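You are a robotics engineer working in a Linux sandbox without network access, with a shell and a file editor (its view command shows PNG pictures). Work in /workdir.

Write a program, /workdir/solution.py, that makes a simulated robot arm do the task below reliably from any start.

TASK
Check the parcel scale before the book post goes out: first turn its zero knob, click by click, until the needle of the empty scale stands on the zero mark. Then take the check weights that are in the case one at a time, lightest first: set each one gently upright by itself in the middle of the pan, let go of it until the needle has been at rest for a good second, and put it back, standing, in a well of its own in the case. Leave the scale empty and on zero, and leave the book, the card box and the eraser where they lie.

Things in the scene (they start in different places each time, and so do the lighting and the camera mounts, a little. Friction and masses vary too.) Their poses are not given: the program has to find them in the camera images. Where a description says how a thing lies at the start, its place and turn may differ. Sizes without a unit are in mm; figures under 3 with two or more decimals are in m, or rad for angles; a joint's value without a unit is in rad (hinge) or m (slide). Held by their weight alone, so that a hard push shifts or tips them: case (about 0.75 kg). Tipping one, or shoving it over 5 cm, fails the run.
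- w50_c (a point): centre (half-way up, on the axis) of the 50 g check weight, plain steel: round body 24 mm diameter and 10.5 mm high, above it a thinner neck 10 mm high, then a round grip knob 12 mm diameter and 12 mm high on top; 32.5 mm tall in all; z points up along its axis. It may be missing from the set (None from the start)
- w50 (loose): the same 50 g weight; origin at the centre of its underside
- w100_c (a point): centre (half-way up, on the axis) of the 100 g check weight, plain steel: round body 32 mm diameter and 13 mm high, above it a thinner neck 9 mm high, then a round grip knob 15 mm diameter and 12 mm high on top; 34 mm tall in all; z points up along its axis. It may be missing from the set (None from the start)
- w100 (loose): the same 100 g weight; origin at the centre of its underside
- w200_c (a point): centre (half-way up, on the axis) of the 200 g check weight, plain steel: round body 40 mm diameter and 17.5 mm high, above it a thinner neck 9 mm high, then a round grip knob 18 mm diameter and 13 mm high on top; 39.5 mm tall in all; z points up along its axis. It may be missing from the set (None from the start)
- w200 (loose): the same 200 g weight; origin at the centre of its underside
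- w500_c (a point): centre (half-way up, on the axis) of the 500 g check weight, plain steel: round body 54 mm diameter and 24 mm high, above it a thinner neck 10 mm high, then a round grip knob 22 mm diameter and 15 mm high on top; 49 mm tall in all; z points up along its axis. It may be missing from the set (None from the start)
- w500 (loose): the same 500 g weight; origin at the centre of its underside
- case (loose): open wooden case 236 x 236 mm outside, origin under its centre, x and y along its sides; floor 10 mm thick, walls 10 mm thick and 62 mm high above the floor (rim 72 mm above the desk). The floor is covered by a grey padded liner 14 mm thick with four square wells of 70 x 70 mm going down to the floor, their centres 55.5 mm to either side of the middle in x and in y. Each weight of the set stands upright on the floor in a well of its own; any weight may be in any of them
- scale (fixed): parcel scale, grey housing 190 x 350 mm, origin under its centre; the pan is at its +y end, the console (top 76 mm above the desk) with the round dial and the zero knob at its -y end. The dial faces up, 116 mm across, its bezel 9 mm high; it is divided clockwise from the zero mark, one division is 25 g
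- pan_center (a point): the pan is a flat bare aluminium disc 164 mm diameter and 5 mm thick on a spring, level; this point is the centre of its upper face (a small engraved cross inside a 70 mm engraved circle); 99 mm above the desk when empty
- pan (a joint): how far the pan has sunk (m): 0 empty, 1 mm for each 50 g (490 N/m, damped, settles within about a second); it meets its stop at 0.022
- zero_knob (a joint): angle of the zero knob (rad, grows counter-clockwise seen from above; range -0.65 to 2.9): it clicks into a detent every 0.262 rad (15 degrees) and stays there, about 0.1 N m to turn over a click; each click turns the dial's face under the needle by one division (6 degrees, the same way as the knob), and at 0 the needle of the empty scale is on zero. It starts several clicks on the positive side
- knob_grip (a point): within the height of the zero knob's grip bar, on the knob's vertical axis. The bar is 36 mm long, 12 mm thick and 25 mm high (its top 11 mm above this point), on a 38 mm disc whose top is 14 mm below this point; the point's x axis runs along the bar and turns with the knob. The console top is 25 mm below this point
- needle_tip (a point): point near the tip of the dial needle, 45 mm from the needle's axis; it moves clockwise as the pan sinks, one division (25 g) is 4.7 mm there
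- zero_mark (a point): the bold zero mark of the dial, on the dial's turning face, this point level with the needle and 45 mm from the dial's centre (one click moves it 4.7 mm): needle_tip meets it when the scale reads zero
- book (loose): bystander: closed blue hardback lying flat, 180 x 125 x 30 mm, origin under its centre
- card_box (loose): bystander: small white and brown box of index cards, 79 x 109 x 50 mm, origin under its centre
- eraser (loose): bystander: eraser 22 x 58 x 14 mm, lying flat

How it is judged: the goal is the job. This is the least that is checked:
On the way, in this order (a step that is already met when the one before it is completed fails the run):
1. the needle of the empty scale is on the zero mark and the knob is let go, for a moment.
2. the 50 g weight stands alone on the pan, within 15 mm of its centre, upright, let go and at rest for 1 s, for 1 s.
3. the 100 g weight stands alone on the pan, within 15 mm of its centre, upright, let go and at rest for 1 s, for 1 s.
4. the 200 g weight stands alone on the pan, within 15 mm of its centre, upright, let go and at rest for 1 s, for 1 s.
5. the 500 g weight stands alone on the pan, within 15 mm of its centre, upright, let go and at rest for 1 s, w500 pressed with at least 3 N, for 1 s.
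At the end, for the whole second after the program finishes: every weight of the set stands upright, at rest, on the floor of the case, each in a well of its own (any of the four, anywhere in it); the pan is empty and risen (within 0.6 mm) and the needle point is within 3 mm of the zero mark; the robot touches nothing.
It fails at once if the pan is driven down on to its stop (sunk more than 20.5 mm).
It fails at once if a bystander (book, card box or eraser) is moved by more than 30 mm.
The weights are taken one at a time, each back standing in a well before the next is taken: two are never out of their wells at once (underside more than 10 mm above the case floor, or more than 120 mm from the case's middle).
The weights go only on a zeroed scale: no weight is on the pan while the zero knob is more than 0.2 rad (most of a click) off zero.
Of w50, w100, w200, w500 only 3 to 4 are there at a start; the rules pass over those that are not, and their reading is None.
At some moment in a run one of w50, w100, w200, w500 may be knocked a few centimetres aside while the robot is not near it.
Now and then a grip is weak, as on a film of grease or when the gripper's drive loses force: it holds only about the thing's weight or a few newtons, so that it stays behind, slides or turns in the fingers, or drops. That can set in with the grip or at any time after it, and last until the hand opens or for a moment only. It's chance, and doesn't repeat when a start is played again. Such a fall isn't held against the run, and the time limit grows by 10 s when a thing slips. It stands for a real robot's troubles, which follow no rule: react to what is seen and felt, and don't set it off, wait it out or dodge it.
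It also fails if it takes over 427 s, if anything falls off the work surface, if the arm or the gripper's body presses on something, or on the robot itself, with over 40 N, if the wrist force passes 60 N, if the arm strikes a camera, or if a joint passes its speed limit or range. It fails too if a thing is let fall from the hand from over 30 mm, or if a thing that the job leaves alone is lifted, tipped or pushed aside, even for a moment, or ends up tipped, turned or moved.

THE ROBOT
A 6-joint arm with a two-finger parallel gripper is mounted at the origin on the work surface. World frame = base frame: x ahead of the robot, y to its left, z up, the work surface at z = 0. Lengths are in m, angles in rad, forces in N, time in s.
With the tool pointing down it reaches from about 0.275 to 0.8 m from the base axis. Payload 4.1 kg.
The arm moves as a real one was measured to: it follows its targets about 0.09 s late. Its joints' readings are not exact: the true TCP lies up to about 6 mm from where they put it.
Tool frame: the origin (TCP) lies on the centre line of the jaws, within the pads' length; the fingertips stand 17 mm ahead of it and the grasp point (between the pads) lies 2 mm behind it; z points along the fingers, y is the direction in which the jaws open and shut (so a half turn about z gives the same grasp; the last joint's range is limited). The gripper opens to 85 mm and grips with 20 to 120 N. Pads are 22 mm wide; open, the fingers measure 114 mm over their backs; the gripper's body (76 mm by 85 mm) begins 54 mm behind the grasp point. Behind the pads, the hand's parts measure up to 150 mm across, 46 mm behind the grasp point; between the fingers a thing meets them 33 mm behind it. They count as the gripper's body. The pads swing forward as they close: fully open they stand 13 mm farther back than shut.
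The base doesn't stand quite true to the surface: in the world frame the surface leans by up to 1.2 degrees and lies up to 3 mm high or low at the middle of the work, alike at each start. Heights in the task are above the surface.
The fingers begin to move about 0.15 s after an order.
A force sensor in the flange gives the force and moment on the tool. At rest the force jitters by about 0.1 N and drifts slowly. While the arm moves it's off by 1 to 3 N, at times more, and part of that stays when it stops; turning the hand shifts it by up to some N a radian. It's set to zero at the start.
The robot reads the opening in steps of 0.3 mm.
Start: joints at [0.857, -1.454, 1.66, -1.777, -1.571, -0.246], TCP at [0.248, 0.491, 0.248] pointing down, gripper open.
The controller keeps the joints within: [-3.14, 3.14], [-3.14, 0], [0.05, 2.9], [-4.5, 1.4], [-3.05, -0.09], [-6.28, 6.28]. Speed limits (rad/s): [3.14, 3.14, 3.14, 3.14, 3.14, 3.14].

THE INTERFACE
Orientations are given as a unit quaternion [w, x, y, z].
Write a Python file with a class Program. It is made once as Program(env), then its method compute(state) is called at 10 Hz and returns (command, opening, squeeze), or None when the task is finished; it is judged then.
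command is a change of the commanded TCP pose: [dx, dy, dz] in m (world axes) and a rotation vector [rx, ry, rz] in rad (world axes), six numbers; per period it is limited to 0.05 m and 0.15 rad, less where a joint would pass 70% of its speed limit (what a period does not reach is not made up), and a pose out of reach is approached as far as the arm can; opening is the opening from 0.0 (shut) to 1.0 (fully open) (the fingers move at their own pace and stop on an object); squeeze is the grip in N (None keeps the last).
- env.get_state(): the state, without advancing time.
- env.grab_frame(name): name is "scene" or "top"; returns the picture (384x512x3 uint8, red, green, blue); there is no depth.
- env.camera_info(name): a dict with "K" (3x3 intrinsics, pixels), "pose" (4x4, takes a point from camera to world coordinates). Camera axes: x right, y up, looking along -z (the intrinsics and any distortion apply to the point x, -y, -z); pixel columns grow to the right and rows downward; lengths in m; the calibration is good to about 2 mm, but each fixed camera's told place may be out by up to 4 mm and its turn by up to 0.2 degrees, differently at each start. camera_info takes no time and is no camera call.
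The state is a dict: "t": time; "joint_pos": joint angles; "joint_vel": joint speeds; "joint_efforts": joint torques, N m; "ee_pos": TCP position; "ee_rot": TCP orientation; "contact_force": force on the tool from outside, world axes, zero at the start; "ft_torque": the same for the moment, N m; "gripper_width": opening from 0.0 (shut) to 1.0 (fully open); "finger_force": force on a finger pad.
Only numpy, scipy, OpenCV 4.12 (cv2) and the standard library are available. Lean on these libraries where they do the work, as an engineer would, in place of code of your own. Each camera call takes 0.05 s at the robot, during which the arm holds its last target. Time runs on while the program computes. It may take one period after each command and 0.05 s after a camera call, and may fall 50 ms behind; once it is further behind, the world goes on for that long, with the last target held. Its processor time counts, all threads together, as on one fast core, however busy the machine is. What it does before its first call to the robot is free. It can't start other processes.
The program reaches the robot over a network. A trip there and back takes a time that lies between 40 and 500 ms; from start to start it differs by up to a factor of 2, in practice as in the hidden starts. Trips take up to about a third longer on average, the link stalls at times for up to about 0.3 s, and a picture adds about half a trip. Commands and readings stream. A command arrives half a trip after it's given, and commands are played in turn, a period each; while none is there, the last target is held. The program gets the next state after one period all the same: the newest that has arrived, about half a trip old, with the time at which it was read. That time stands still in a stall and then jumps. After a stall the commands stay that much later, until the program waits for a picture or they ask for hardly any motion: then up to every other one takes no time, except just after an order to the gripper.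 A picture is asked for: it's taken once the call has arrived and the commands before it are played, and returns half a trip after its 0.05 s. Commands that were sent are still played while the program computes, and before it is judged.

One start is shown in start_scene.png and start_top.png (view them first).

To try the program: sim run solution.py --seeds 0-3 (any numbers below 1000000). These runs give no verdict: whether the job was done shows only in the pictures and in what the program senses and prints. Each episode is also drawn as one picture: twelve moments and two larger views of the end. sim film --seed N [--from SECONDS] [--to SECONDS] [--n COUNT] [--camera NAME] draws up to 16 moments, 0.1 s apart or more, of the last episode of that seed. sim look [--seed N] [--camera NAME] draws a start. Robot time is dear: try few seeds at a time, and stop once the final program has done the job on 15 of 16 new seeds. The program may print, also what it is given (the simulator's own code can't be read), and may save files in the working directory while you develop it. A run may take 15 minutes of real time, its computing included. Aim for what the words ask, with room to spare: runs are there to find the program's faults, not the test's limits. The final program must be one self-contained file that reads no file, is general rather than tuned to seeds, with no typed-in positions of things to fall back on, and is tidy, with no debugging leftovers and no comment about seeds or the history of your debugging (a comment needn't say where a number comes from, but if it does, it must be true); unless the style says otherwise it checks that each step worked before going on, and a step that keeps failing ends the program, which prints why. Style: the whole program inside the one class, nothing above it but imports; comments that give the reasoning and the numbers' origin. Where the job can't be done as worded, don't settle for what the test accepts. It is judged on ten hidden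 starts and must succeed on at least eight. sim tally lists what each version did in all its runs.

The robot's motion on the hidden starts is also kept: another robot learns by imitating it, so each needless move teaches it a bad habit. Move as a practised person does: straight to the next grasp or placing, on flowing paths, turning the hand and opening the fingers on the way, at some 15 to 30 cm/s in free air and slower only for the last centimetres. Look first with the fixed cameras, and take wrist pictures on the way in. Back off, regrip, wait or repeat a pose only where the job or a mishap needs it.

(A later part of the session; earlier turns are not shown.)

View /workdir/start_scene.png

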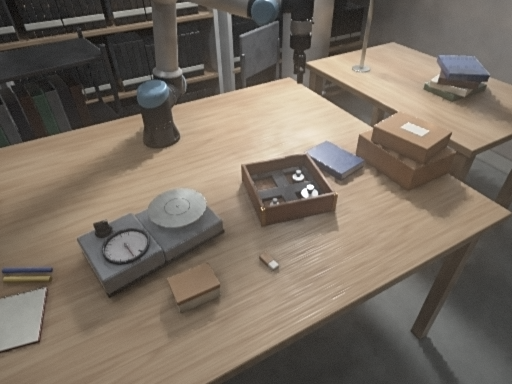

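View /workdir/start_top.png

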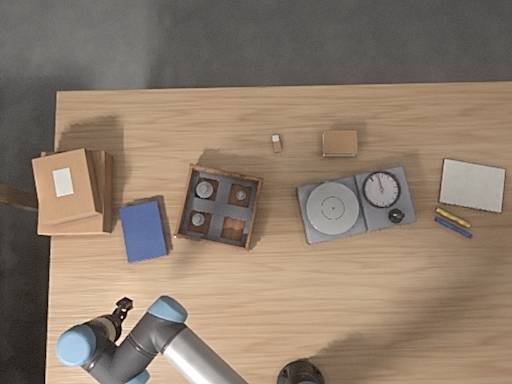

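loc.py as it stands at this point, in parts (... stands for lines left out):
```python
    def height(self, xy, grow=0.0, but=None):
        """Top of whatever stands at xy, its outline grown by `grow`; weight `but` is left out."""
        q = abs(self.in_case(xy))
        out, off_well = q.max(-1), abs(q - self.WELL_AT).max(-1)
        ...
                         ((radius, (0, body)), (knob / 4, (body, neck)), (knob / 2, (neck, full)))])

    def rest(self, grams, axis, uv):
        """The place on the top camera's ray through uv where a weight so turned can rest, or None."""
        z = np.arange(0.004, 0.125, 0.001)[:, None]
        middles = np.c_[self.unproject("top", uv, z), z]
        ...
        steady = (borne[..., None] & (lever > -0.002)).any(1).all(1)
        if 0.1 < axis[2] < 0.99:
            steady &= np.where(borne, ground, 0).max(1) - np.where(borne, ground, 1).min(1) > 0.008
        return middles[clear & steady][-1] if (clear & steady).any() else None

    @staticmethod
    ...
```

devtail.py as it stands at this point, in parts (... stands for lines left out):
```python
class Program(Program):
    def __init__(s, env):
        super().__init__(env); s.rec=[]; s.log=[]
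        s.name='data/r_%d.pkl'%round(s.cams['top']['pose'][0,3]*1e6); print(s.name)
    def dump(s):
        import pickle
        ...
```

```bash
cd /workdir; cat > solution.py <<'E'
import cv2
import numpy as np
from scipy import linalg, ndimage, optimize
from scipy.spatial.transform import Rotation
from scipy.special import expit


class Program:
    """Zero the parcel scale, then weigh the check weights one by one, lightest first.

    The job is one generator, `run`, that yields a command each period. Lengths are in m.
    Places are kept as the top camera sees them, heights from the desk; `to_arm` converts.
    The hand's turn is `head`, the compass direction along its pads, and `pitch`, its lean about
    the line of the jaws. A weight's pose is the middle of its body and its axis, base to knob.
    """

    class Mishap(Exception):
        """A step with a weight went wrong and is to be tried again."""

    class GiveUp(Exception):
        """The job cannot go on."""

    # The robot.
    DT, STROKE, TIP = 0.1, 0.085, 0.017
    SQUEEZE = 20.0                      # the least there is, and four times the heaviest weight
    SPEED, CARRY_SPEED = 0.28, 0.22     # m/s
    ACCEL, SPIN = 0.8, 1.0              # m/s^2, rad/s
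    BUMP = 12.0                         # N, upward; well over the sensor's errors in motion
    # The desk's lean in the base frame, alike at each start; measured by setting weights from
    # different wells on the pan and reading the needle.
    DESK_SLOPE, DESK_MIDDLE = np.array([0.017, -0.005]), np.array([0.55, 0.1])

    # The things, as the task describes them.
    # grams: body radius, body height, height of the knob's underside, full height, knob diameter
    WEIGHTS = {50: (0.012, 0.0105, 0.0205, 0.0325, 0.012),
               100: (0.016, 0.013, 0.022, 0.034, 0.015),
               200: (0.020, 0.0175, 0.0265, 0.0395, 0.018),
               500: (0.027, 0.024, 0.034, 0.049, 0.022)}
    FLOOR, LINER, RIM = 0.010, 0.024, 0.072
    INSIDE, WALL, WELL_AT, WELL_HALF = 0.108, 0.010, 0.0555, 0.035
    PAN_Z, PAN_R, CONSOLE_Z = 0.099, 0.082, 0.076
    HOUSING_HALF = np.array([0.095, 0.175])
    BAR_TOP, BAR = 0.112, 0.012
    CLICK, DIVISION = np.radians(15), np.radians(6)
    SINK_PER_GRAM = 0.001 / 50
    # The rest of the scale's layout, in its own frame, measured in rectified pictures. The empty
    # scale's needle and, on zero, the knob's bar both point along its x axis.
    DIAL_Z, DIAL_R, HOUSING_Z = 0.083, 0.053, 0.064
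    DIAL_TO_PAN, DIAL_TO_KNOB = np.array([-0.030, 0.167]), np.array([-0.090, -0.025])
    PAN_TO_HOUSING, PAN_TO_CONSOLE = np.array([0, -0.083]), -0.100

    UP = np.array([0.0, 0.0, 1.0])
    ZOOM = 3                            # a stray weight is fitted to a third of a pixel

    def __init__(self, env):
        self.env = env
        self.cams = {name: env.camera_info(name) for name in ("top", "scene")}
        self.bias = np.zeros(2)         # the arm's reading of a place less the top camera's
        self.home = {}                  # grams: its well
        self.places = {}                # grams: where it was last seen in its well
        self.just_back = None           # the weight last put back, and the jaws' direction then
        self.pan_sunk = 0.0
        self.job = self.run()

    def compute(self, state):
        self.state = state
        try:
            return next(self.job, None)
        except self.GiveUp as why:
            print(f"Stopped: {why}.")
            return None

    # ------------------------------------------------------------------ the job

    def run(self):
        self.pos, self.head, self.pitch = np.array(self.state["ee_pos"], float), self.heading(), 0.0
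        self.gap = self.STROKE
        views = self.look()
        self.find_scale(views)
        views = yield from self.zero_scale(self.clicks_off(views))
        self.take_stock(views)
        for grams in sorted(self.home):
            yield from self.check_with(grams)
        yield from self.finish()

    def finish(self):
        """Take the hand out of the cameras' way and see that all is as it should be left."""
        for _ in range(3):
            yield from self.travel([*self.pan, 0.16], self.head, leave=self.RIM + self.TIP)
            views = self.look()
            self.survey(views["top"])
            stray = sorted(self.home.keys() - self.places.keys())
            if not stray:
                if self.clicks_off(views) or abs(self.read_needle(views["scene"])) > 0.0004:
                    raise self.GiveUp("the empty scale no longer reads zero")
                print("Done: the weights are in their wells and the empty scale is on zero.")
                return
            yield from self.check_with(stray[0], weighed=True)
        raise self.GiveUp("the weights do not stay in their wells")

    # ------------------------------------------------------------------ the zero knob

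    def zero_scale(self, clicks):
        """Turn the knob back to zero and let go; returns the pictures that confirm it."""
        for attempt in range(4):
            head = self.head + self.least_turn(self.scale_yaw + clicks * self.CLICK)
            # The fingertips take 19 of the bar's 25 mm and stay 6 mm above its disc.
            goal = self.to_arm([*self.knob, self.BAR_TOP - 0.019 + self.TIP])
            self.gap = 0.048            # arm and camera may disagree by 15 mm either way
            if attempt == 0:
                yield from self.travel(goal, head, arrive=self.BAR_TOP + self.TIP + 0.015, creep=(0.015, 0.04))
            else:
                yield from self.glide(goal, 0.5, head)
            yield from self.grip_bar()
            yield from self.turn_knob(clicks)
            yield from self.let_go(0.036)
            views = self.look()
            clicks = self.clicks_off(views)
            if clicks == 0:
                return views
            print(f"The dial is still {clicks} clicks off zero.")
        raise self.GiveUp("the scale cannot be brought to zero")

    def bar_push(self):
        """Where the TCP would stand if the bar did not bend the fingers, and the moment that does.

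        The wrist moment is used, as it drifts far less than the force when the hand turns.
        The fingers were measured to give 0.19 mm per N m.
        """
        mx, my = (self.state["ft_torque"] - self.free_moment)[:2]
        push = np.array([-my, mx])
        return self.state["ee_pos"][:2] + 0.00019 * push, push

    def grip_bar(self):
        """Close slowly until one pad meets the fixed bar, centre the hand on it, then grip."""
        across = self.unit(self.head + np.pi / 2)
        self.free_moment = np.array(self.state["ft_torque"])
        self.gap, then = 0.032, None
        while self.gap > self.BAR - 0.006 and self.state["finger_force"] < 0.6 * self.SQUEEZE:
            if self.state["t"] != then:         # nothing is felt while the link stalls
                self.gap -= 0.001
            then = self.state["t"]
            yield from self.step()
            place, push = self.bar_push()
            if abs(push @ across) > 0.6:        # N m; 2.5 N at the fingertips
                slack = np.sign(push @ across) * max(self.width() - self.BAR, 0) / 2
                shift = ((place - self.pos[:2]) @ across + slack) * across
                yield from self.glide(self.pos + [*shift, 0], 0.2)
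                break
        yield from self.close()
        if abs(self.width() - self.BAR) > 0.005:
            yield from self.let_go(0.036)
            raise self.GiveUp("the fingers do not close on the zero knob's bar")

    def turn_knob(self, clicks):
        """Turn about the knob's true axis, which is found on the way.

        The gripped bar passes through the axis, so every reading gives one line through it. The
        lines' crossing also tells how arm and top camera disagree, which serves all later grasps.
        """
        start, head0, angle = self.pos[:2].copy(), self.head, abs(clicks) * self.CLICK
        # A weak pull to the place seen settles the direction that no line has fixed yet.
        rows, values = [*(0.03 * np.eye(2))], [*(0.03 * (self.knob + self.bias))]
        done = 0.0
        while done < angle:
            across = self.unit(self.heading() + np.pi / 2)
            rows.append(across)
            values.append(across @ self.bar_push()[0])
            axis = np.linalg.lstsq(np.array(rows), np.array(values), rcond=None)[0]
            # Slow over the first click, while the axis is unsure, and again into the last.
            rate = min(0.25 + 1.2 * done, 0.8, 0.2 + 2.5 * (angle - done))
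            done = min(done + rate * self.DT, angle)
            head = head0 - np.sign(clicks) * done
            goal = axis + (start - axis) @ self.unit(head0) * self.unit(head)
            yield from self.step(self.pos + [*np.clip(goal - self.pos[:2], -0.0012, 0.0012), 0], head)
        if abs(clicks) >= 3:                    # fewer make too shallow a crossing
            self.bias = axis - self.knob

    # ------------------------------------------------------------------ the weights

    def check_with(self, grams, weighed=False):
        """Weigh one weight and put it back, fetching it from wherever it may fall on the way."""
        self.pose = self.standing(grams, self.places[grams], self.FLOOR) if grams in self.places else None
        misses, sure = [], True
        for _ in range(8):
            self.gripped_at = None
            try:
                if self.pose is None:
                    self.pose, sure = (yield from self.search(grams, misses)), False
                    if self.settled(grams) and weighed:
                        return
                yield from self.pick(grams, sure)
                if self.pose[1][2] < 1:
                    yield from self.stand_up(grams)
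                    continue
                if not weighed:
                    yield from self.weigh(grams)
                    weighed = True
                yield from self.put_back(grams)
                return
            except self.Mishap as what:
                print(f"The {grams} g weight: {what}.")
                if self.gripped_at is None and self.pose is not None:
                    misses.append(self.pose)
                # One that slid out as the hand began to rise still stands where it stood.
                stayed = (self.gripped_at is not None and self.pose[1][2] == 1 and self.gap == 0
                          and np.linalg.norm(self.held_until - self.gripped_at) < 0.02)
                if not stayed:
                    self.pose = None
        raise self.GiveUp(f"the {grams} g weight fails again and again")

    def standing(self, grams, xy, ground):
        return np.r_[xy, ground + self.WEIGHTS[grams][1] / 2], self.UP

    def settled(self, grams):
        """Whether the weight was found standing in a well of its own, which is then its home."""
        middle, axis = self.pose
        well = int(np.linalg.norm(self.wells - middle[:2], axis=1).argmin())
        on_floor = abs(middle[2] - self.WEIGHTS[grams][1] / 2 - self.FLOOR) < 0.004
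        shared = any(other != grams and w == well for other, w in self.home.items())
        if axis[2] == 1 and on_floor and not shared:
            self.home[grams] = well
            return True
        return False

    def open_gap(self, grams):
        return self.WEIGHTS[grams][4] + 0.022

    def clear_of(self, xy):
        """The height at which something near xy may move sideways, over the pan or the case's rim."""
        return self.PAN_Z + 0.008 if np.linalg.norm(xy[:2] - self.pan) < 0.17 else self.RIM + 0.002

    def pick(self, grams, sure):
        """Take a weight by its knob or, if it lies on its side, by its body."""
        middle, axis = self.pose
        radius, body, neck, full, knob = self.WEIGHTS[grams]
        heads = self.head + np.radians(np.arange(-90, 90, 10))
        pitches = np.radians(np.arange(-30, 31, 10))
        point, width, depth = middle + (neck + full - body) / 2 * axis, knob, (full - neck) / 2 + 0.001
        if axis[2] < 1:                         # jaws across it, so that pitching stands it up
            head = self.head + self.least_turn(np.arctan2(axis[1], axis[0]))
            heads = head + np.radians([-12, 0, 12])
        if axis[2] < 0.5:
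            point, width, depth = middle + 0.004 * axis, 2 * radius, 0.007
            pitches = pitches[2:] * np.sign(self.unit(head) @ axis[:2])
        # A leaning pad has a corner lower than its tip, so it reaches less deep.
        options = [(h, p, [0, 0, self.tip_ahead(width) - depth + 0.008 * abs(np.sin(p))])
                   for h in heads for p in pitches]
        self.gap = width + 0.022
        tcp, head, pitch = self.roomiest(grams, point, self.gap, options)
        self.held = self.turn(head, pitch).inv().apply(middle - tcp)
        from_knob = np.linalg.norm(self.pos[:2] - self.knob) < 0.05
        leave = self.BAR_TOP + 0.008 if from_knob else self.clear_of(self.pos)
        arrive = max(self.clear_of(tcp), middle[2] + full)
        # Where the pose is less sure, the hand feels its way down slowly enough to stop at a bump.
        yield from self.travel(self.to_arm(tcp), head, pitch, leave + self.TIP, arrive + self.TIP,
                               creep=(0.015, 0.035) if sure else (0.025, 0.009))
        yield from self.grip(width)

    def grip(self, width):
        """Close on something `width` across, and close anew if the grip feels weak."""
        for _ in range(3):
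            yield from self.close(feel=True)
            # The pads give about 1.3 mm under the squeeze; the knobs differ by 3 mm or more.
            fits = abs(self.width() + 0.001 - width) < 0.002 + 0.03 * width
            if fits and self.state["finger_force"] > 0.6 * self.SQUEEZE:
                self.gripped_at = self.held_until = self.pos
                self.grip_width = self.width()
                return
            yield from self.let_go(width + 0.022)
            if not fits:
                raise self.Mishap("the fingers did not close on it as they should")
            yield from self.wait_for(lambda: self.width() > width + 0.005)
        raise self.Mishap("the grip stays weak")

    def carrying(self, middle, head, pitch):
        """The TCP's place that puts the held weight's middle there."""
        return self.to_arm(middle - self.turn(head, pitch).apply(self.held))

    def hang(self, grams):
        """How far the held, upright weight's underside is below the TCP."""
        return self.WEIGHTS[grams][1] / 2 - self.turn(self.head, self.pitch).apply(self.held)[2]

    def weigh(self, grams):
        """Lower the weight until the spring bears it, let go, watch the needle rest, take it again."""
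        expected, hang = grams * self.SINK_PER_GRAM, self.hang(grams)
        touch = self.carrying(self.standing(grams, self.pan, self.PAN_Z)[0], self.head, self.pitch)
        # The needle tells how the weight really hangs, so it is read while the stop is still far.
        yield from self.travel(touch - min(expected + 0.0005, 0.003) * self.UP, self.head, self.pitch,
                               self.clear_of(self.pos) + hang, self.PAN_Z + 0.008 + hang,
                               creep=(0.011, 0.03), carry=True)
        while True:
            yield from self.hold(1)
            sunk = self.read_needle(self.picture("scene"))
            self.check_held()
            if sunk > 0.0004:
                break
            if self.pos[2] < touch[2] - 0.012:
                raise self.GiveUp("the needle does not answer to the weight")
            yield from self.glide(self.pos - 0.002 * self.UP, 0.2)
        early = self.pos[2] + sunk - touch[2]
        if not -0.0012 < expected - sunk < 0.0005:
            yield from self.glide(self.pos - (expected - sunk) * self.UP, 0.15 + abs(expected - sunk) / 0.02)
        self.gripped_at = None
        yield from self.let_go(self.open_gap(grams))
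        # An early touch is the arm's own error up to 2.5 mm; the rest is a slide in the fingers.
        surface = touch[2] - hang + np.clip(early, -0.0025, 0.0025)
        slid = self.pos[2] - (surface - expected) - hang
        if abs(slid) > 0.002:
            yield from self.glide(self.pos - slid * self.UP, 0.4)
        else:
            yield from self.hold(2)
        sunk = yield from self.needle_at_rest()
        if abs(sunk - expected) > 0.0003 + 0.25 * expected:
            raise self.Mishap("the needle does not show it on the pan")
        self.pose = self.standing(grams, self.pan, self.PAN_Z - sunk)
        self.held += self.turn(self.head, self.pitch).inv().apply((surface - sunk + hang - self.pos[2]) * self.UP)
        # The case is looked over while the fingers close: the last time the arm does not hide it.
        self.gap = 0.0
        yield from self.hold(2)
        self.survey(self.picture("top"))
        yield from self.grip(self.WEIGHTS[grams][4])
        print(f"The {grams} g weight reads {sunk / self.SINK_PER_GRAM:.0f} g.")

    def needle_at_rest(self):
        """Wait until two readings two seconds apart agree, to a quarter of a division."""
        last = self.read_needle(self.picture("scene"))
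        for _ in range(4):
            since = self.state["t"]
            yield from self.wait_for(lambda: self.state["t"] > since + 1.7, 40)
            now = self.read_needle(self.picture("scene"))
            if abs(now - last) < 0.00013:
                return now
            last = now
        raise self.GiveUp("the needle does not come to rest")

    def put_back(self, grams):
        """Stand the held weight in the middle of its well."""
        middle, _ = self.standing(grams, self.wells[self.home[grams]], self.FLOOR + 0.0008)
        options = [(self.head + a, self.pitch, self.held) for a in np.radians(np.arange(-90, 91, 10))]
        tcp, head, pitch = self.roomiest(grams, middle, self.open_gap(grams), options)
        goal, hang = self.to_arm(tcp), self.hang(grams)
        # Fingers that have lost the weight would come down on its knob. So they are slow at that
        # height, for as long as the news takes to arrive.
        yield from self.travel(goal + 0.008 * self.UP, head, pitch, self.clear_of(self.pos) + hang,
                               self.RIM + hang, creep=(0.007, 0.012), carry=True)
        # The floor is hard. Opening by 0.6 mm about halves the grip, so that a weight that hangs
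        # lower than thought slides back between the pads.
        self.gap = self.grip_width + 0.0006
        yield from self.glide(goal, 0.4)
        yield from self.let_go(self.open_gap(grams))
        self.just_back = grams, self.unit(head + np.pi / 2)

    def stand_up(self, grams):
        """Pitch a weight that lay or leant upright, or nearly, and set it on the yielding pan."""
        axis = self.turn(self.head, self.pitch).inv().apply(self.pose[1])
        tilt = np.arctan2(self.pose[1][:2] @ self.unit(self.head), self.pose[1][2])
        # Past 72 degrees the hand would meet the pan; from 35 degrees a weight still falls on its base.
        pitch = np.clip(self.pitch - tilt, *np.radians([-72, 72]))
        # The wrist goes over the console, where the hand points away from the forearm.
        back = self.scale_yaw - np.pi / 2
        head = back if pitch > 0 else back + np.pi
        head += 2 * np.pi * np.round((self.start_head - head) / (2 * np.pi))
        lowest = self.rims(grams, self.turn(head, pitch).apply(axis))[..., 2].min()
        press = min(grams * self.SINK_PER_GRAM + 0.002, 0.009)
        goal = self.carrying(np.r_[self.pan + 0.02 * self.unit(back), self.PAN_Z - press - lowest], head, pitch)
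        yield from self.travel(goal, head, pitch, self.PAN_Z + 0.06, goal[2] + 0.04, creep=(0.02, 0.025), carry=True)
        yield from self.wait_for(lambda: abs(self.state["ee_pos"][2] - goal[2]) < 0.001)
        self.check_held()
        yield from self.let_go(self.grip_width + 0.025)
        yield from self.hold(3)
        self.pose = None

    def search(self, grams, misses):
        """Withdraw over the knob, from where the arm hides nothing of the way, and find the weight."""
        yield from self.travel([*self.knob, 0.18], self.head, leave=0.17)
        for _ in range(3):
            views = self.look()
            self.survey(views["top"])
            self.places.pop(grams, None)
            on_pan = self.read_needle(views["scene"]) > 0.5 * grams * self.SINK_PER_GRAM
            pose = self.locate(grams, views, on_pan, misses)
            if pose is not None:
                return pose
        raise self.GiveUp(f"the {grams} g weight is nowhere to be seen")

    # ------------------------------------------------------------------ room for the hand

    def height(self, xy, grow, but):
        """Top of whatever stands at xy, its outline grown by `grow`; weight `but` is left out."""
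        q = abs(self.in_case(xy))
        out, off_well = q.max(-1), abs(q - self.WELL_AT).max(-1)
        s = (xy - self.pan) @ self.rot(self.scale_yaw)
        housing = (abs(s - self.PAN_TO_HOUSING) < self.HOUSING_HALF + grow).all(-1)
        layers = [(np.linalg.norm(s, axis=-1) < self.PAN_R + grow, self.PAN_Z - self.pan_sunk),
                  (housing & (s[..., 1] < self.PAN_TO_CONSOLE + grow), self.CONSOLE_Z),
                  (housing, self.HOUSING_Z),
                  (out > self.INSIDE + self.WALL + grow, 0.0),
                  (out > self.INSIDE - grow, self.RIM),
                  (off_well > self.WELL_HALF - grow, self.LINER)]
        z = np.select(*zip(*layers), self.FLOOR)
        for grams, place in self.places.items():
            if grams != but:
                radius, body, _, full, knob = self.WEIGHTS[grams]
                r = np.linalg.norm(xy - place, axis=-1) - grow
                z = np.maximum(z, np.select([r < knob / 2, r < radius], [self.FLOOR + full, self.FLOOR + body]))
        return z

    def tip_ahead(self, gap):
        """The pads swing back on an arc as they open, by 13 mm in all."""
        return self.TIP - 0.013 * (gap / self.STROKE) ** 3

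    def hand_outline(self, gap):
        """Points on the fingers' and the body's outside, in the tool frame."""
        behind = np.array([0, 0.01, 0.02, 0.03, 0.036, 0.042, 0.047, 0.052, 0.06, 0.07, 0.085])
        # A finger's back stands 14.5 mm from its pad's face and the links 32 mm; the flare between
        # them was measured against the case's rim.
        back = gap / 2 + np.interp(behind, [0, 0.01, 0.03, 0.042, 0.052], [0.008, 0.0145, 0.015, 0.0205, 0.032])
        back = np.maximum(back, np.interp(behind, [0.052, 0.085], [0, 0.062]))
        side = np.interp(behind, [0.036, 0.042, 0.06, 0.07], [0.011, 0.0195, 0.0195, 0.038])
        z = self.tip_ahead(gap) - behind
        quarter = np.vstack([np.c_[np.minimum(side, 0.0135), back, z], np.c_[side, np.full_like(z, gap / 2 + 0.008), z]])
        return np.vstack([quarter * [x, y, 1] for x in (-1, 1) for y in (-1, 1)])

    def roomiest(self, grams, point, gap, options):
        """Of (head, pitch, `point` in the tool frame), the one with room and the least turn and lean."""
        heads, pitches, offsets = (np.array(column) for column in zip(*options))
        turns = self.turn(heads, pitches)
        tcps = point - turns.apply(offsets)
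        hand = tcps[:, None] + self.hand_outline(gap) @ turns.inv().as_matrix()
        # One mark for every 2 mm of room to the sides, up to 10 mm, with 2.5 mm kept below.
        marks = sum((hand[..., 2] - 0.0025 > self.height(hand[..., :2], grow, grams)).all(1).astype(int)
                    for grow in np.arange(6) * 0.002)
        if not marks.any():
            raise self.GiveUp(f"there is no room for the fingers at the {grams} g weight")
        best = np.argmax(np.where(marks, marks - 0.8 * abs(heads - self.head) - 4 * abs(pitches), -np.inf))
        return tcps[best], heads[best], pitches[best]

    # ------------------------------------------------------------------ motion

    def to_arm(self, p):
        p = np.asarray(p)
        return p + [*self.bias, (p[:2] - self.DESK_MIDDLE) @ self.DESK_SLOPE]

    @staticmethod
    def turn(head, pitch):
        return Rotation.from_euler("ZYX", np.stack([head, pitch, np.zeros_like(head) + np.pi], -1))

    def heading(self):
        along_pads = Rotation.from_quat(self.state["ee_rot"], scalar_first=True).apply([1, 0, 0])
        return np.arctan2(along_pads[1], along_pads[0])

    def least_turn(self, direction):
        """A half turn gives the same grasp."""
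        return (direction - self.head + np.pi / 2) % np.pi - np.pi / 2

    def width(self):
        return self.state["gripper_width"] * self.STROKE

    def step(self, pos=None, head=None, pitch=None):
        """One period's command; what is not given stays."""
        pos = self.pos if pos is None else np.array(pos, float)
        head, pitch = self.head if head is None else head, self.pitch if pitch is None else pitch
        change = np.r_[pos - self.pos, (self.turn(head, pitch) * self.turn(self.head, self.pitch).inv()).as_rotvec()]
        self.pos, self.head, self.pitch = pos, head, pitch
        yield change, min(self.gap / self.STROKE, 1.0), self.SQUEEZE

    def hold(self, periods):
        for _ in range(periods):
            yield from self.step()

    def wait_for(self, happened, periods=20):
        for _ in range(periods):
            if happened():
                return
            yield from self.step()

    def glide(self, pos, seconds, head=None):
        """A short straight move that starts and ends softly."""
        pos0, head0 = self.pos, self.head
        turn = 0 if head is None else head - head0
        periods = int(np.ceil(max(seconds, abs(turn) * np.pi / 2 / self.SPIN) / self.DT - 1e-6))
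        for s in 0.5 - 0.5 * np.cos(np.pi * np.arange(1, periods + 1) / periods):
            yield from self.step(pos0 + s * (pos - pos0), head0 + s * turn)

    def travel(self, goal, head, pitch=0.0, leave=None, arrive=None, creep=(0, 0), carry=False):
        """Straight up to height `leave`, along one arch, straight down from `arrive`.

        The hand turns on the arch. `creep` is the length and speed of a slow last stretch.
        """
        start, goal = self.pos, np.array(goal, float)
        a, b = np.r_[start[:2], max(start[2], leave or 0)], np.r_[goal[:2], max(goal[2], arrive or 0)]
        crest = max(a[2], b[2]) + 0.02
        a_on = np.r_[a[:2], crest] if leave else (2 * a + b) / 3
        b_on = np.r_[b[:2], crest] if arrive else np.r_[(a[:2] + 2 * b[:2]) / 3, b[2]]
        t = np.linspace(0, 1, 200)[:, None]
        arch = (1 - t) ** 3 * a + 3 * t * (1 - t) ** 2 * a_on + 3 * t ** 2 * (1 - t) * b_on + t ** 3 * b
        old, new = np.array([self.head, self.pitch]), np.array([head, pitch])
        knots = np.vstack([[*start, *old], np.hstack([arch, old + (new - old) * t * t * (3 - 2 * t)]), [*goal, *new]])
        along = np.r_[0, np.cumsum(np.linalg.norm(np.diff(knots[:, :3], axis=0), axis=1) + 1e-9)]
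        s, ds = np.linspace(0, along[-1], 400, retstep=True)
        path = np.column_stack([np.interp(s, along, k) for k in knots.T])
        slope = np.gradient(path, ds, axis=0)
        bend = ndimage.uniform_filter1d(np.linalg.norm(np.gradient(slope[:, :3], ds, axis=0), axis=1), 9)
        cap = np.minimum.reduce([
            np.where(s > s[-1] - creep[0], creep[1], self.CARRY_SPEED if carry else self.SPEED),
            np.sqrt(1.5 * self.ACCEL / (abs(bend) + 1e-6)),
            self.SPIN / (abs(slope[:, 3]) + 1.5 * abs(slope[:, 4]) + 1e-6)])
        cap[[0, -1]] = 0
        # The fastest speed from which every cap, ahead or behind, is met at the given acceleration.
        speed = np.sqrt((cap ** 2 + 2 * self.ACCEL * abs(s[:, None] - s)).min(1))
        clock = np.r_[0, np.cumsum(2 * ds / (speed[1:] + speed[:-1]))]
        departed = False                        # the first readings are still of the step before
        for now in np.linspace(0, clock[-1], int(np.ceil(clock[-1] / self.DT)) + 1)[1:]:
            *pos, head, pitch = (np.interp(now, clock, k) for k in path.T)
            yield from self.step(pos, head, pitch)
            departed |= self.state["ee_pos"][2] > start[2] + 0.01 or np.linalg.norm(self.state["ee_pos"] - start) > 0.1
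            if carry:
                self.check_held()
            if departed and arrive and self.home:
                yield from self.check_bump(carry)

    def check_held(self):
        if self.width() < self.grip_width - 0.002:
            raise self.Mishap("it slipped from the fingers")
        self.held_until = self.state["ee_pos"]

    def check_bump(self, carry=False):
        """On meeting something from above, ease off; a held weight is left on what it met."""
        if self.state["contact_force"][2] > self.BUMP:
            yield from self.glide(self.state["ee_pos"] + 0.001 * self.UP, 0.1)
            yield from self.let_go(self.grip_width + 0.02 if carry else max(self.gap, self.width() + 0.01))
            raise self.Mishap("the hand met something on the way down")

    def close(self, feel=False):
        """Shut the fingers and wait until they press on something, for 2 s at most."""
        self.gap = 0.0
        for _ in range(20):
            if self.state["finger_force"] > 0.85 * self.SQUEEZE or self.width() < 0.004:
                return
            if feel:
                yield from self.check_bump()
            yield from self.step()

    def let_go(self, gap):
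        self.gap = gap
        yield from self.hold(4)                 # 0.15 s until the fingers start, 0.2 s to open

    # ------------------------------------------------------------------ geometry

    @staticmethod
    def rot(a):
        return np.array([[np.cos(a), -np.sin(a)], [np.sin(a), np.cos(a)]])

    @staticmethod
    def unit(a):
        return np.stack([np.cos(a), np.sin(a)], -1)

    @staticmethod
    def grid(half_x, half_y, step):
        nx, ny = round(half_x / step), round(half_y / step)
        return np.moveaxis(np.mgrid[-nx:nx + 1, -ny:ny + 1], 0, -1) * step

    def desk_plan(self, step):
        """A grid over all of the desk that the arm can reach ahead of it."""
        return self.grid(0.42, 0.72, step) + [0.55, 0]

    def in_case(self, xy):
        return (xy - self.case) @ self.rot(self.case_yaw)

    def project(self, cam, xy, z):
        K, T = self.cams[cam]["K"], self.cams[cam]["pose"]
        p = np.concatenate([xy, np.zeros_like(xy[..., :1]) + z], -1)
        c = (p - T[:3, 3]) @ T[:3, :3] * [1, -1, -1]
        return (c @ K.T)[..., :2] / c[..., 2:]

    def unproject(self, uv, z):
        """Where the top camera's rays through pixels uv are at height z."""
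        K, T = self.cams["top"]["K"], self.cams["top"]["pose"]
        ray = ((uv - K[:2, 2]) / np.diag(K)[:2] * [1, -1]) @ T[:3, :2].T - T[:3, 2]
        return T[:2, 3] + ray[..., :2] * (z - T[2, 3]) / ray[..., 2:]

    def pixels_near(self, xy, reach):
        """The top camera's pixels, as (column, row), in a square about a place in the case."""
        uv = self.grid(reach, reach, 1).reshape(-1, 2) + self.project("top", xy, self.LINER).round().astype(int)
        return uv[((uv >= 0) & (uv < [512, 384])).all(1)]

    # ------------------------------------------------------------------ seeing the scale and the case

    def picture(self, cam):
        img = self.env.grab_frame(cam).astype(np.float32)
        self.state = self.env.get_state()
        return img

    def look(self):
        return {cam: self.picture(cam) for cam in ("scene", "top")}

    def sample(self, img, cam, xy, z):
        uv = self.project(cam, xy, z).astype(np.float32)
        return cv2.remap(np.ascontiguousarray(img), uv, None, cv2.INTER_CUBIC, borderMode=cv2.BORDER_REPLICATE)

    @staticmethod
    def warmth(img):
        """About 0 on steel and liner and over 0.16 on wood, in light or shade."""
        return (img[..., 0] - img[..., 2]) / (img.sum(2) + 15)

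    def greyness(self, img):
        return np.clip((0.16 - self.warmth(img)) / 0.14, 0, 1)

    def fit_circle(self, img, cam, centre, z, radius, reach, fixed=False):
        """Centre and radius of a bright disc, from its edge along 72 spokes."""
        spokes = self.unit(np.linspace(0, 2 * np.pi, 72, endpoint=False))
        A = spokes if fixed else np.c_[spokes, np.ones(len(spokes))]
        for span in (reach, 0.004, 0.004):
            s = np.arange(-span, span, 0.00025)
            v = self.sample(img, cam, centre + spokes[:, None] * (radius + s)[:, None], z)
            edge = s[ndimage.gaussian_filter1d(v, 4, axis=1, order=1).argmin(1)]
            p = optimize.least_squares(lambda p: A @ p - edge, np.zeros(A.shape[1]), lambda p: A,
                                       loss="cauchy", f_scale=0.001).x
            centre, radius = centre + p[:2], radius + p[2:].sum()
        return centre, radius

    def find_scale(self, views):
        """The dial is a white disc in a black ring; with the pan's rim it gives the scale's pose."""
        pale, light, plan = views["top"].min(2), views["top"].mean(2), self.desk_plan(0.003)
        r = np.linalg.norm(self.grid(0.063, 0.063, 0.003), axis=2)
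        model = np.select([r < 0.050, r < 0.058], [1, 0], 0.5).astype(np.float32)
        score = cv2.matchTemplate(self.sample(pale, "top", plan, self.DIAL_Z), model, cv2.TM_CCOEFF_NORMED)
        i, j = np.add(np.unravel_index(score.argmax(), score.shape), len(r) // 2)
        dial, _ = self.fit_circle(light, "top", plan[i, j], self.DIAL_Z, self.DIAL_R, 0.008)
        span = np.linalg.norm(self.DIAL_TO_PAN)
        pans = dial + span * self.unit(np.radians(np.arange(0, 360, 2)))
        ring = self.unit(np.radians(np.arange(0, 360, 9)))
        inner, outer = (self.sample(pale, "top", pans[:, None] + (self.PAN_R + d) * ring, self.PAN_Z)
                        for d in (-0.005, 0.005))
        guess = pans[(inner - outer).clip(-20, 20).mean(1).argmax()]
        self.pan, pan_r = self.fit_circle(light, "top", guess, self.PAN_Z, self.PAN_R, 0.008)
        dx, dy = self.pan - dial
        if score.max() < 0.5 or abs(pan_r - self.PAN_R) > 0.003 or abs(np.hypot(dx, dy) - span) > 0.004:
            raise self.GiveUp("the scale was not found")
        self.scale_yaw = np.arctan2(dy, dx) - np.arctan2(*self.DIAL_TO_PAN[::-1])
        self.knob = dial + self.rot(self.scale_yaw) @ self.DIAL_TO_KNOB
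        # Each camera has its own errors; seen aslant, the bezel also hides 2 mm of the face.
        aslant, _ = self.fit_circle(views["scene"].mean(2), "scene", dial, self.DIAL_Z, self.DIAL_R - 0.002, 0.016)
        self.dial = {"top": dial, "scene": aslant}
        self.needle_empty = self.needle_angle(views["scene"])

    def darkest_spoke(self, img, cam, radii, lowest, highest):
        """Angle from the scale's x axis of the darkest line on the dial, within the given degrees."""
        angles = np.radians(np.arange(-270, 90, 0.5))
        xy = self.dial[cam] + np.arange(*radii, 0.001)[:, None, None] * self.unit(angles + self.scale_yaw)
        light = self.sample(img, cam, xy, self.DIAL_Z - 0.0015).mean(0)
        dark = 1 - light / (ndimage.percentile_filter(light, 70, size=81, mode="wrap") + 1)
        dark = ndimage.gaussian_filter1d(dark, 3, mode="wrap")
        return angles[np.argmax(dark * (angles >= np.radians(lowest)) * (angles <= np.radians(highest)))]

    def clicks_off(self, views):
        """Clicks from zero, by the bold mark in both views; the red channel fades the red needle."""
        marks = [self.darkest_spoke(img[..., 0], cam, (0.039, 0.047), -18, 70) for cam, img in views.items()]
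        # If they differ the arm is in the top camera's way; it is never in the scene camera's.
        return round((np.mean(marks) if np.ptp(marks) < self.DIVISION else marks[0]) / self.DIVISION)

    def needle_angle(self, scene):
        return self.darkest_spoke(scene[..., 1], "scene", (0.018, 0.038), -260, 12)

    def read_needle(self, scene):
        """How far the pan has sunk; a division is 25 g."""
        self.pan_sunk = (self.needle_empty - self.needle_angle(scene)) / self.DIVISION * 25 * self.SINK_PER_GRAM
        return self.pan_sunk

    def find_case(self, top):
        """Find the grey liner with its four brown wells, roughly, by template."""
        plan, patch = self.desk_plan(0.004), self.grid(0.16, 0.16, 0.004)
        view, best = self.sample(self.greyness(top), "top", plan, self.LINER), -np.inf
        for yaw in np.radians(np.arange(-45, 45, 5)):
            q = abs(patch @ self.rot(yaw))
            in_well = abs(q - self.WELL_AT).max(2) < self.WELL_HALF
            model = np.where(in_well, 0.7 * (np.linalg.norm(q - self.WELL_AT, axis=2) < 0.02), q.max(2) < 0.1)
            used = q.max(2) < 0.125
            score = cv2.matchTemplate(view, ((model - model[used].mean()) * used).astype(np.float32), cv2.TM_CCORR)
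            if score.max() > best:
                i, j = np.add(np.unravel_index(score.argmax(), score.shape), len(patch) // 2)
                best, self.case, self.case_yaw = score.max(), plan[i, j], yaw

    def fit_case(self, grey):
        """Fit the outline of the liner that shows past the walls; the case is loose and may shift."""
        uv = self.pixels_near(self.case, 60)
        q = abs(self.in_case(self.unproject(uv, self.LINER)))
        uv = uv[(q.max(1) < 0.125) & (np.linalg.norm(q - self.WELL_AT, axis=1) > 0.028)]
        hits = [self.unproject(uv, z) for z in (self.RIM, self.LINER, self.FLOOR)]

        def misfit(p):
            rim, liner, floor = (abs((xy - p[:2]) @ self.rot(p[2])) for xy in hits)
            to_wall = self.INSIDE - np.maximum(rim, liner).max(1)
            to_well = np.maximum(abs(liner - self.WELL_AT), abs(floor - self.WELL_AT)).max(1) - self.WELL_HALF
            return expit((np.minimum(to_wall, to_well) + p[3]) / 0.0012) - grey[uv[:, 1], uv[:, 0]]

        fit = optimize.least_squares(misfit, [*self.case, self.case_yaw, 0], loss="soft_l1", f_scale=0.2,
                                     x_scale=[0.001, 0.001, 0.01, 0.001], xtol=1e-4)
        if np.mean(abs(fit.fun)) > 0.25:
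            raise self.GiveUp("the case was not found")
        self.case, self.case_yaw = fit.x[:2], fit.x[2]
        corners = np.array([[1, 1], [1, -1], [-1, 1], [-1, -1]])
        self.wells = self.case + self.WELL_AT * corners @ self.rot(self.case_yaw).T

    def discs(self, top):
        """{well: (x, y, radius)} of the grey discs that stand on the wells' brown floors."""
        grey, found = self.greyness(top), {}
        self.fit_case(grey)
        for well, middle in enumerate(self.wells):
            uv = self.pixels_near(middle, 18)
            for z in (self.LINER, self.FLOOR):
                q = (self.unproject(uv, z) - middle) @ self.rot(self.case_yaw)
                uv = uv[abs(q).max(1) < self.WELL_HALF - 0.0025]
            g, xy = grey[uv[:, 1], uv[:, 0]], self.unproject(uv, self.LINER)
            if (g > 0.7).sum() >= 14:           # the smallest weight covers some 40 pixels
                found[well] = optimize.least_squares(
                    lambda p: expit((p[2] - np.linalg.norm(xy - p[:2], axis=1)) / 0.001) - g,
                    [*xy[g > 0.7].mean(0), 0.016], x_scale=0.001, loss="soft_l1", f_scale=0.3).x
        return found

    def take_stock(self, views):
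        """Tell the weights by their size, and keep the pictures to hold later ones against."""
        self.find_case(views["top"])
        discs = self.discs(views["top"])
        if len(discs) < 3:
            raise self.GiveUp(f"only {len(discs)} weights were found in the case")
        # Blur makes the discs look about 4 % larger than they are.
        odd = [[np.log(abs(d[2]) / (1.04 * size[0])) ** 2 for size in self.WEIGHTS.values()] for d in discs.values()]
        for i, j in zip(*optimize.linear_sum_assignment(odd)):
            self.home[list(self.WEIGHTS)[j]] = list(discs)[i]
        self.survey(views["top"], discs)
        self.bare, self.bare_wells = {cam: img.copy() for cam, img in views.items()}, self.wells
        for grams in self.places:
            self.bare["top"][self.covered_by(grams, 0.005)] = (55, 44, 33)      # dull, shaded wood

    def covered_by(self, grams, margin):
        """The top picture's rows and columns that a weight in its well takes up."""
        uv = self.pixels_near(self.places[grams], 14)
        uv = uv[np.linalg.norm(self.unproject(uv, self.LINER) - self.places[grams], axis=1)
                < self.WEIGHTS[grams][0] + margin]
        return uv[:, 1], uv[:, 0]

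    def survey(self, top, discs=None):
        """Bring the places of the case and of the weights in it up to date."""
        discs, self.places = discs or self.discs(top), {}
        for grams, well in self.home.items():
            if well in discs:
                radius, body = self.WEIGHTS[grams][:2]
                # The edge in brightness is sharper than that in colour, but is lost beside the liner.
                place, _ = self.fit_circle(top[..., 2], "top", discs[well][:2], self.FLOOR + body, radius, 0.005, True)
                if np.linalg.norm(place - discs[well][:2]) > 0.003:
                    place = discs[well][:2]
                play = self.WELL_HALF - radius + 0.001
                offset = np.clip((place - self.wells[well]) @ self.rot(self.case_yaw), -play, play)
                self.places[grams] = self.wells[well] + self.rot(self.case_yaw) @ offset
        # A weight just put back shows what is left of the arm's error along the jaws, unless knocked.
        if self.just_back and self.just_back[0] in self.places:
            grams, jaws = self.just_back
            error = self.places[grams] - self.wells[self.home[grams]]
            if np.linalg.norm(error) < 0.007:
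                self.bias = self.bias - 0.7 * (error @ jaws) * jaws
        self.just_back = None

    # ------------------------------------------------------------------ finding a dropped weight

    def locate(self, grams, views, on_pan, misses):
        """The pose of a weight that may stand, lean or lie anywhere along the way, or None.

        Sketches of it in many poses are matched where the pictures have changed, and poses in which
        it could not rest are passed over. Those that the fingers have tried in vain count for less.
        """
        top, bare = views["top"].copy(), self.bare["top"].copy()
        was, now = (self.project("top", w[:3], self.LINER).astype(np.float32) for w in (self.bare_wells, self.wells))
        uv = self.pixels_near(self.case, 60)
        u, v = uv[abs(self.in_case(self.unproject(uv, self.RIM))).max(1) < self.INSIDE + 2 * self.WALL].T
        bare[v, u] = cv2.warpAffine(bare, cv2.getAffineTransform(was, now), bare.shape[1::-1])[v, u]
        for other in self.places:
            top[self.covered_by(other, 0.004)] = bare[self.covered_by(other, 0.004)]
        above, aslant = self.signs(top, bare), self.signs(views["scene"], self.bare["scene"])
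        level = self.PAN_Z if on_pan else self.LINER
        axes = [self.UP] + [np.r_[np.sin(tilt) * self.unit(a), np.cos(tilt)]
                            for tilt, n in zip(np.radians([17, 26, 38, 90, 104]), (16, 16, 16, 24, 24))
                            for a in np.arange(n) * 2 * np.pi / n]
        best, found = 0.5, None                 # a weight scores from about 0.9 up
        for spot in self.changed_spots(above, grams, level, on_pan):
            for axis in axes:
                score, uv = self.match(above, "top", grams, np.r_[spot, level], axis, 7)
                middle = self.rest(grams, axis, uv)
                if middle is None:
                    continue
                if abs(self.in_case(middle[:2])).max() < self.INSIDE:
                    score *= 1.6                # the walls hide it from the second camera
                else:
                    shifted = middle + [*(self.dial["scene"] - self.dial["top"]), 0]
                    score += max(self.match(aslant, "scene", grams, shifted, axis, 1)[0], 0)
                # Short falls end upright as a rule; on the desk it is an even chance.
                if axis[2] == 1:
                    score *= 1.15 if middle[2] > self.FLOOR + 0.003 else 0.9
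                score *= 0.7 ** sum(np.linalg.norm(m - middle) < 0.02 and a @ axis > 0.97 for m, a in misses)
                if score > best:
                    best, found = score, (middle, axis)
        return found

    def changed_spots(self, signs, grams, level, on_pan):
        """Up to three places with most new steel: on the pan, or else near the way from case to pan."""
        plan, radius, way = self.desk_plan(0.003), self.WEIGHTS[grams][0], self.pan - self.case
        where = np.linalg.norm(plan - self.pan, axis=2) < self.PAN_R
        if not on_pan:
            nearest = self.case + np.clip((plan - self.case) @ way / (way @ way), 0, 1)[..., None] * way
            where = ~where & (np.linalg.norm(plan - nearest, axis=2) < 0.19)
            where &= np.linalg.norm(plan - self.knob, axis=2) > 0.15
        steel = cv2.resize(signs[..., 0], None, fx=1 / self.ZOOM, fy=1 / self.ZOOM, interpolation=cv2.INTER_AREA)
        blobs = np.where(where, ndimage.gaussian_filter(self.sample(steel, "top", plan, level), radius / 0.0045), -1)
        for _ in range(3):
            if blobs.max() > -0.2:
                spot = plan[np.unravel_index(blobs.argmax(), blobs.shape)]
                blobs[np.linalg.norm(plan - spot, axis=2) < 2 * radius + 0.006] = -1
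                yield spot

    @staticmethod
    def edge_lie(img, blur):
        """Edge strength, with twice the edge's direction as its phase: the same for either contrast."""
        img = cv2.GaussianBlur(img, None, blur)
        g = cv2.Sobel(img, cv2.CV_32F, 1, 0, scale=1 / 8) + 1j * cv2.Sobel(img, cv2.CV_32F, 0, 1, scale=1 / 8)
        return g * g / (abs(g) + 1e-6)

    def signs(self, now, bare):
        """Enlarged maps of steel that was not there before (+0.6, else -0.4) and of new edges.

        On wood steel shows by its colour, which shadows leave alone. On grey only its brightness
        tells, and darker counts for less, as a shadow does the same.
        """
        light, light0 = (np.log(img.mean(2) + 10) for img in (now, bare))
        change = light - light0 - np.median(light - light0)
        warm, warm0 = (self.warmth(cv2.GaussianBlur(img, None, 0.7)) for img in (now, bare))
        wood = np.clip(warm0 / 0.05 - 1.2, 0, 1)
        on_wood = np.maximum((warm0.clip(max=0.24) - warm) / 0.07, np.minimum(-change - 0.15, 0.4))
        on_grey = np.maximum(change / 0.15, np.minimum(-change / 0.15, 0.7)) * (warm < 0.12)
        steel = wood * on_wood.clip(0, 1) + (1 - wood) * on_grey.clip(0, 1)
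        steel, wood, light, change = (cv2.resize(img, None, fx=self.ZOOM, fy=self.ZOOM, interpolation=cv2.INTER_CUBIC)
                                      for img in (steel, wood, light, change))
        edges = self.edge_lie(light, 1.0)
        strength = np.minimum(abs(edges), abs(self.edge_lie(change, 1.0)))
        edges *= (1 - 0.6 * wood) * strength / (strength + 0.02) / (abs(edges) + 1e-6)
        return np.dstack([steel - 0.4, edges.real, edges.imag]).astype(np.float32)

    def rims(self, grams, axis):
        """The end circles of a weight's body, neck and knob, about its middle: (3, 2, 24, 3)."""
        radius, body, neck, full, knob = self.WEIGHTS[grams]
        ring = self.unit(np.linspace(0, 2 * np.pi, 24, endpoint=False)) @ linalg.null_space(axis[None]).T
        return np.array([[(h - body / 2) * axis + r * ring for h in ends]
                         for r, ends in ((radius, (0, body)), (knob / 4, (body, neck)), (knob / 2, (neck, full)))])

    def match(self, signs, cam, grams, middle, axis, reach):
        """Best score of a pose's sketch within `reach` pixels of its place, and the pixel it is at."""
        centre, half = self.project(cam, middle[:2], middle[2]), 18 * self.ZOOM
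        points = middle + self.rims(grams, axis)
        uv = (self.project(cam, points[..., :2], points[..., 2:]) - centre) * self.ZOOM + half
        uv = (uv * 16).round().astype(np.int32)
        near = int(axis @ (self.cams[cam]["pose"][:3, 3] - middle) > 0)
        parts = np.zeros((2 * half + 1,) * 2, np.uint8)
        for n, part in enumerate(uv if near else uv[::-1]):         # far parts first
            cv2.fillConvexPoly(parts, cv2.convexHull(part.reshape(-1, 2)), 2 * n + 1, shift=4)
            cv2.fillConvexPoly(parts, part[near], 2 * n + 2, shift=4)
        edges = sum(self.edge_lie(np.float32(parts == n), 1.2) for n in range(7))
        edges *= 8 / np.maximum(abs(edges) / 0.6, 1)                # so that edges weigh as much as area
        sketch = np.dstack([parts > 0, edges.real, edges.imag]).astype(np.float32)
        size = len(sketch) + 2 * reach * self.ZOOM
        patch = cv2.getRectSubPix(signs, (size, size), tuple((centre + 0.5) * self.ZOOM - 0.5))
        _, score, _, at = cv2.minMaxLoc(cv2.matchTemplate(patch, sketch, cv2.TM_CCORR))
        return score / (np.pi * (1000 * self.WEIGHTS[grams][0]) ** 2), centre + np.array(at) / self.ZOOM - reach

    def rest(self, grams, axis, uv):
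        """The place on the top camera's ray through uv where a weight so turned can rest, or None."""
        z = np.arange(0.004, 0.13, 0.001)[:, None]
        middles = np.c_[self.unproject(uv, z), z]
        body, _, knob = self.rims(grams, axis)
        base_middle = body[0].mean(0)
        points = np.concatenate([(body[0] + base_middle) / 2, *body, *knob])
        p = middles[:, None] + points
        clear = (p[..., 2] - self.height(p[..., :2], -0.004, grams) > -0.002).all(1)
        ground = self.height(p[..., :2], 0.002, grams)
        borne = p[..., 2] - ground < 0.001
        # It must be borne on all sides of its centre of mass, about 4 mm from the body's middle.
        lever = (points - 0.004 * axis)[:, :2] @ self.unit(np.arange(12) * np.pi / 6).T
        steady = (borne[..., None] & (lever > -0.002)).any(1).all(1)
        if 0.1 < axis[2] < 1:                   # it can lean only on a step
            steady &= np.where(borne, ground, 0).max(1) - np.where(borne, ground, 1).min(1) > 0.008
        return middles[clear & steady].mean(0) if (clear & steady).any() else None
E
python3 - <<'E'
s=open('/workdir/solution.py').read()
s=s.replace("""        head += 2 * np.pi * np.round((self.start_head - head) / (2 * np.pi))
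""","""        head = (head + np.pi) % (2 * np.pi) - np.pi       # keeps the last joint in mid range
""")
s=s.replace("return middles[clear & steady].mean(0) if","return middles[clear & steady][-1] if")
open('/workdir/solution.py','w').write(s)
E
cat > devtail.py <<'E'


class Program(Program):
    def __init__(s, env):
        super().__init__(env); s.rec=[]; s.log=[]
        s.name='data/r_%d.pkl'%round(s.cams['top']['pose'][0,3]*1e6); print(s.name)
    def dump(s):
        import pickle
        pickle.dump(dict(cams=s.cams,rec=s.rec,log=s.log,bias=s.bias),open(s.name,'wb'))
    def picture(s,cam):
        im=super().picture(cam); s.rec.append((cam,im.astype(np.uint8),s.state,s.pos.copy(),s.head)); return im
    def survey(s,top,discs=None):
        super().survey(top,discs)
        print('  t=%.1f'%s.state['t'],{g:((v-s.wells[s.home[g]])*1e3).round(1).tolist() for g,v in sorted(s.places.items())},'case',(s.case*1e3).round(1),'bias',(s.bias*1e3).round(1),'head %.0f pitch %.0f'%tuple(np.degrees([s.head,s.pitch])))
    def locate(s,g,v,on,m):
        p=super().locate(g,v,on,m); print('  t=%.1f located'%s.state['t'],on,p and ((p[0]*1e3).round(1),p[1].round(2))); return p
    def compute(s,st):
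        try: r=super().compute(st)
        except Exception:
            s.dump(); raise
        fr=s.job.gi_yieldfrom; names=[]
        while fr is not None: names.append(fr.__name__); fr=fr.gi_yieldfrom
        s.log.append((st,s.pos.copy(),s.head,s.gap,'/'.join(dict.fromkeys(names[:-1]))))
        if r is None: s.dump()
        return r
E
cat > off.py <<'E'
from lib import *
import time
exec(open('solution.py').read())
class E:
    def __init__(s,c): s.c=c
    def camera_info(s,n): return s.c[n]
if __name__=='__main__':
  for d in load():
    P=Program(E({c:d[c+'_info'] for c in('top','scene')}));V={c:d[c][0].astype(np.float32) for c in('scene','top')}
    P.find_scale(V);P.take_stock(V);P.head=0;P.pitch=0;P.pos=np.r_[P.knob,.11];r=[]
    for g in sorted(P.home):
        P.pose=P.standing(g,P.places[g],P.FLOOR);o=[]
        P.travel=lambda *a,**k:(o.append(a),(yield 0));t0=time.time();next(P.pick(g,True));r.append(np.degrees(o[0][1:3]).round().tolist())
    print(P.clicks_off(V),dict(sorted(P.home.items())),r,round(time.time()-t0,3))
  for g in P.home:
    play=.035-P.WEIGHTS[g][0]
    for off in((1,1),(1,0),(1,.5),(1,-1)):
        sg=np.sign(P.in_case(P.wells[P.home[g]]));P.pose=P.standing(g,P.wells[P.home[g]]+P.rot(P.case_yaw)@(sg*off*play),P.FLOOR);o=[]
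        next(P.pick(g,True));tcp,h,p=o[0][:3];H=tcp-P.to_arm(tcp)+tcp+P.turn(h,p).apply(P.hand_outline(P.gap))
        print(g,off,np.degrees([h-P.case_yaw,p]).round(),'room',(P.INSIDE-abs(P.in_case(H[H[:,2]<.0745,:2])).max()).round(4))
E
python3 off.py
```

```text
8 {50: 3, 100: 1, 200: 2, 500: 0} [[0.0, 0.0], [0.0, 0.0], [0.0, 0.0], [0.0, 0.0]] 0.016
7 {50: 1, 100: 0, 200: 3, 500: 2} [[0.0, 0.0], [0.0, 0.0], [0.0, 0.0], [0.0, 0.0]] 0.015
4 {50: 2, 100: 1, 200: 0, 500: 3} [[0.0, 0.0], [0.0, 0.0], [0.0, 0.0], [0.0, 0.0]] 0.014
5 {50: 0, 100: 2, 200: 1} [[-10.0, 0.0], [0.0, 0.0], [0.0, 0.0]] 0.014
4 {50: 0, 100: 3, 200: 1, 500: 2} [[0.0, 0.0], [0.0, 0.0], [0.0, 0.0], [0.0, 0.0]] 0.016
4 {50: 3, 100: 1, 200: 2, 500: 0} [[0.0, 0.0], [0.0, 0.0], [0.0, 0.0], [40.0, 0.0]] 0.016
4 {50: 1, 200: 0, 500: 2} [[0.0, 0.0], [0.0, 0.0], [30.0, 0.0]] 0.014
7 {100: 3, 200: 0, 500: 2} [[0.0, 0.0], [0.0, 0.0], [0.0, 0.0]] 0.014
8 {50: 0, 100: 2, 200: 3, 500: 1} [[0.0, 0.0], [0.0, 0.0], [0.0, 0.0], [0.0, 0.0]] 0.016
4 {100: 1, 200: 3, 500: 2} [[0.0, 0.0], [0.0, 0.0], [0.0, 0.0]] 0.014
5 {50: 0, 100: 1, 200: 3, 500: 2} [[0.0, 0.0], [0.0, 0.0], [0.0, 0.0], [0.0, 0.0]] 0.016
8 {50: 0, 200: 2, 500: 3} [[0.0, 0.0], [-10.0, 0.0], [0.0, 0.0]] 0.013
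7 {50: 1, 100: 3, 500: 2} [[0.0, 0.0], [-10.0, 0.0], [30.0, 0.0]] 0.014
8 {50: 2, 100: 3, 200: 0, 500: 1} [[30.0, 0.0], [30.0, 0.0], [-10.0, 0.0], [-10.0, 0.0]] 0.015
4 {50: 1, 100: 2, 200: 3} [[0.0, 0.0], [0.0, 0.0], [0.0, 0.0]] 0.012
7 {50: 0, 100: 3, 200: 2, 500: 1} [[0.0, 0.0], [0.0, 0.0], [0.0, 0.0], [10.0, 0.0]] 0.014
5 {50: 1, 100: 0, 200: 3, 500: 2} [[0.0, 0.0], [40.0, 0.0], [0.0, 0.0], [30.0, 0.0]] 0.014
5 {50: 1, 100: 3, 200: 0, 500: 2} [[0.0, 0.0], [-50.0, 0.0], [0.0, 0.0], [-30.0, 0.0]] 0.014
6 {50: 2, 100: 1, 200: 3, 500: 0} [[-10.0, 0.0], [0.0, 0.0], [0.0, 0.0], [-10.0, 0.0]] 0.014
8 {50: 2, 100: 3, 200: 0, 500: 1} [[0.0, 0.0], [0.0, 0.0], [0.0, 0.0], [-20.0, 0.0]] 0.014
7 {50: 2, 100: 0, 500: 3} [[40.0, 0.0], [40.0, 0.0], [0.0, 0.0]] 0.013
5 {50: 3, 100: 0, 200: 1, 500: 2} [[0.0, 0.0], [0.0, 0.0], [0.0, 0.0], [0.0, 0.0]] 0.015
6 {50: 1, 100: 2, 200: 0, 500: 3} [[-30.0, 0.0], [0.0, 0.0], [0.0, 0.0], [0.0, 0.0]] 0.016
6 {50: 2, 200: 0, 500: 3} [[0.0, 0.0], [0.0, 0.0], [0.0, 0.0]] 0.015
6 {50: 0, 100: 2, 200: 3, 500: 1} [[0.0, 0.0], [0.0, 0.0], [0.0, 0.0], [0.0, 0.0]] 0.016
5 {50: 2, 200: 0, 500: 3} [[0.0, 0.0], [0.0, 0.0], [0.0, 0.0]] 0.014
200 (1, 1) [ 40. -10.] room 0.0047
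200 (1, 0) [-10.   0.] room 0.0134
200 (1, 0.5) [ 30. -10.] room 0.0102
200 (1, -1) [-10.   0.] room 0.0202
50 (1, 1) [-40.  20.] room 0.0001
50 (1, 0) [-10.  10.] room 0.0137
50 (1, 0.5) [-20.  20.] room 0.0086
50 (1, -1) [-10.  10.] room 0.0137
500 (1, 1) [40. 10.] room 0.0101
500 (1, 0) [-10.   0.] room 0.0144
500 (1, 0.5) [-10.   0.] room 0.0104
500 (1, -1) [-10.   0.] room 0.0224
```

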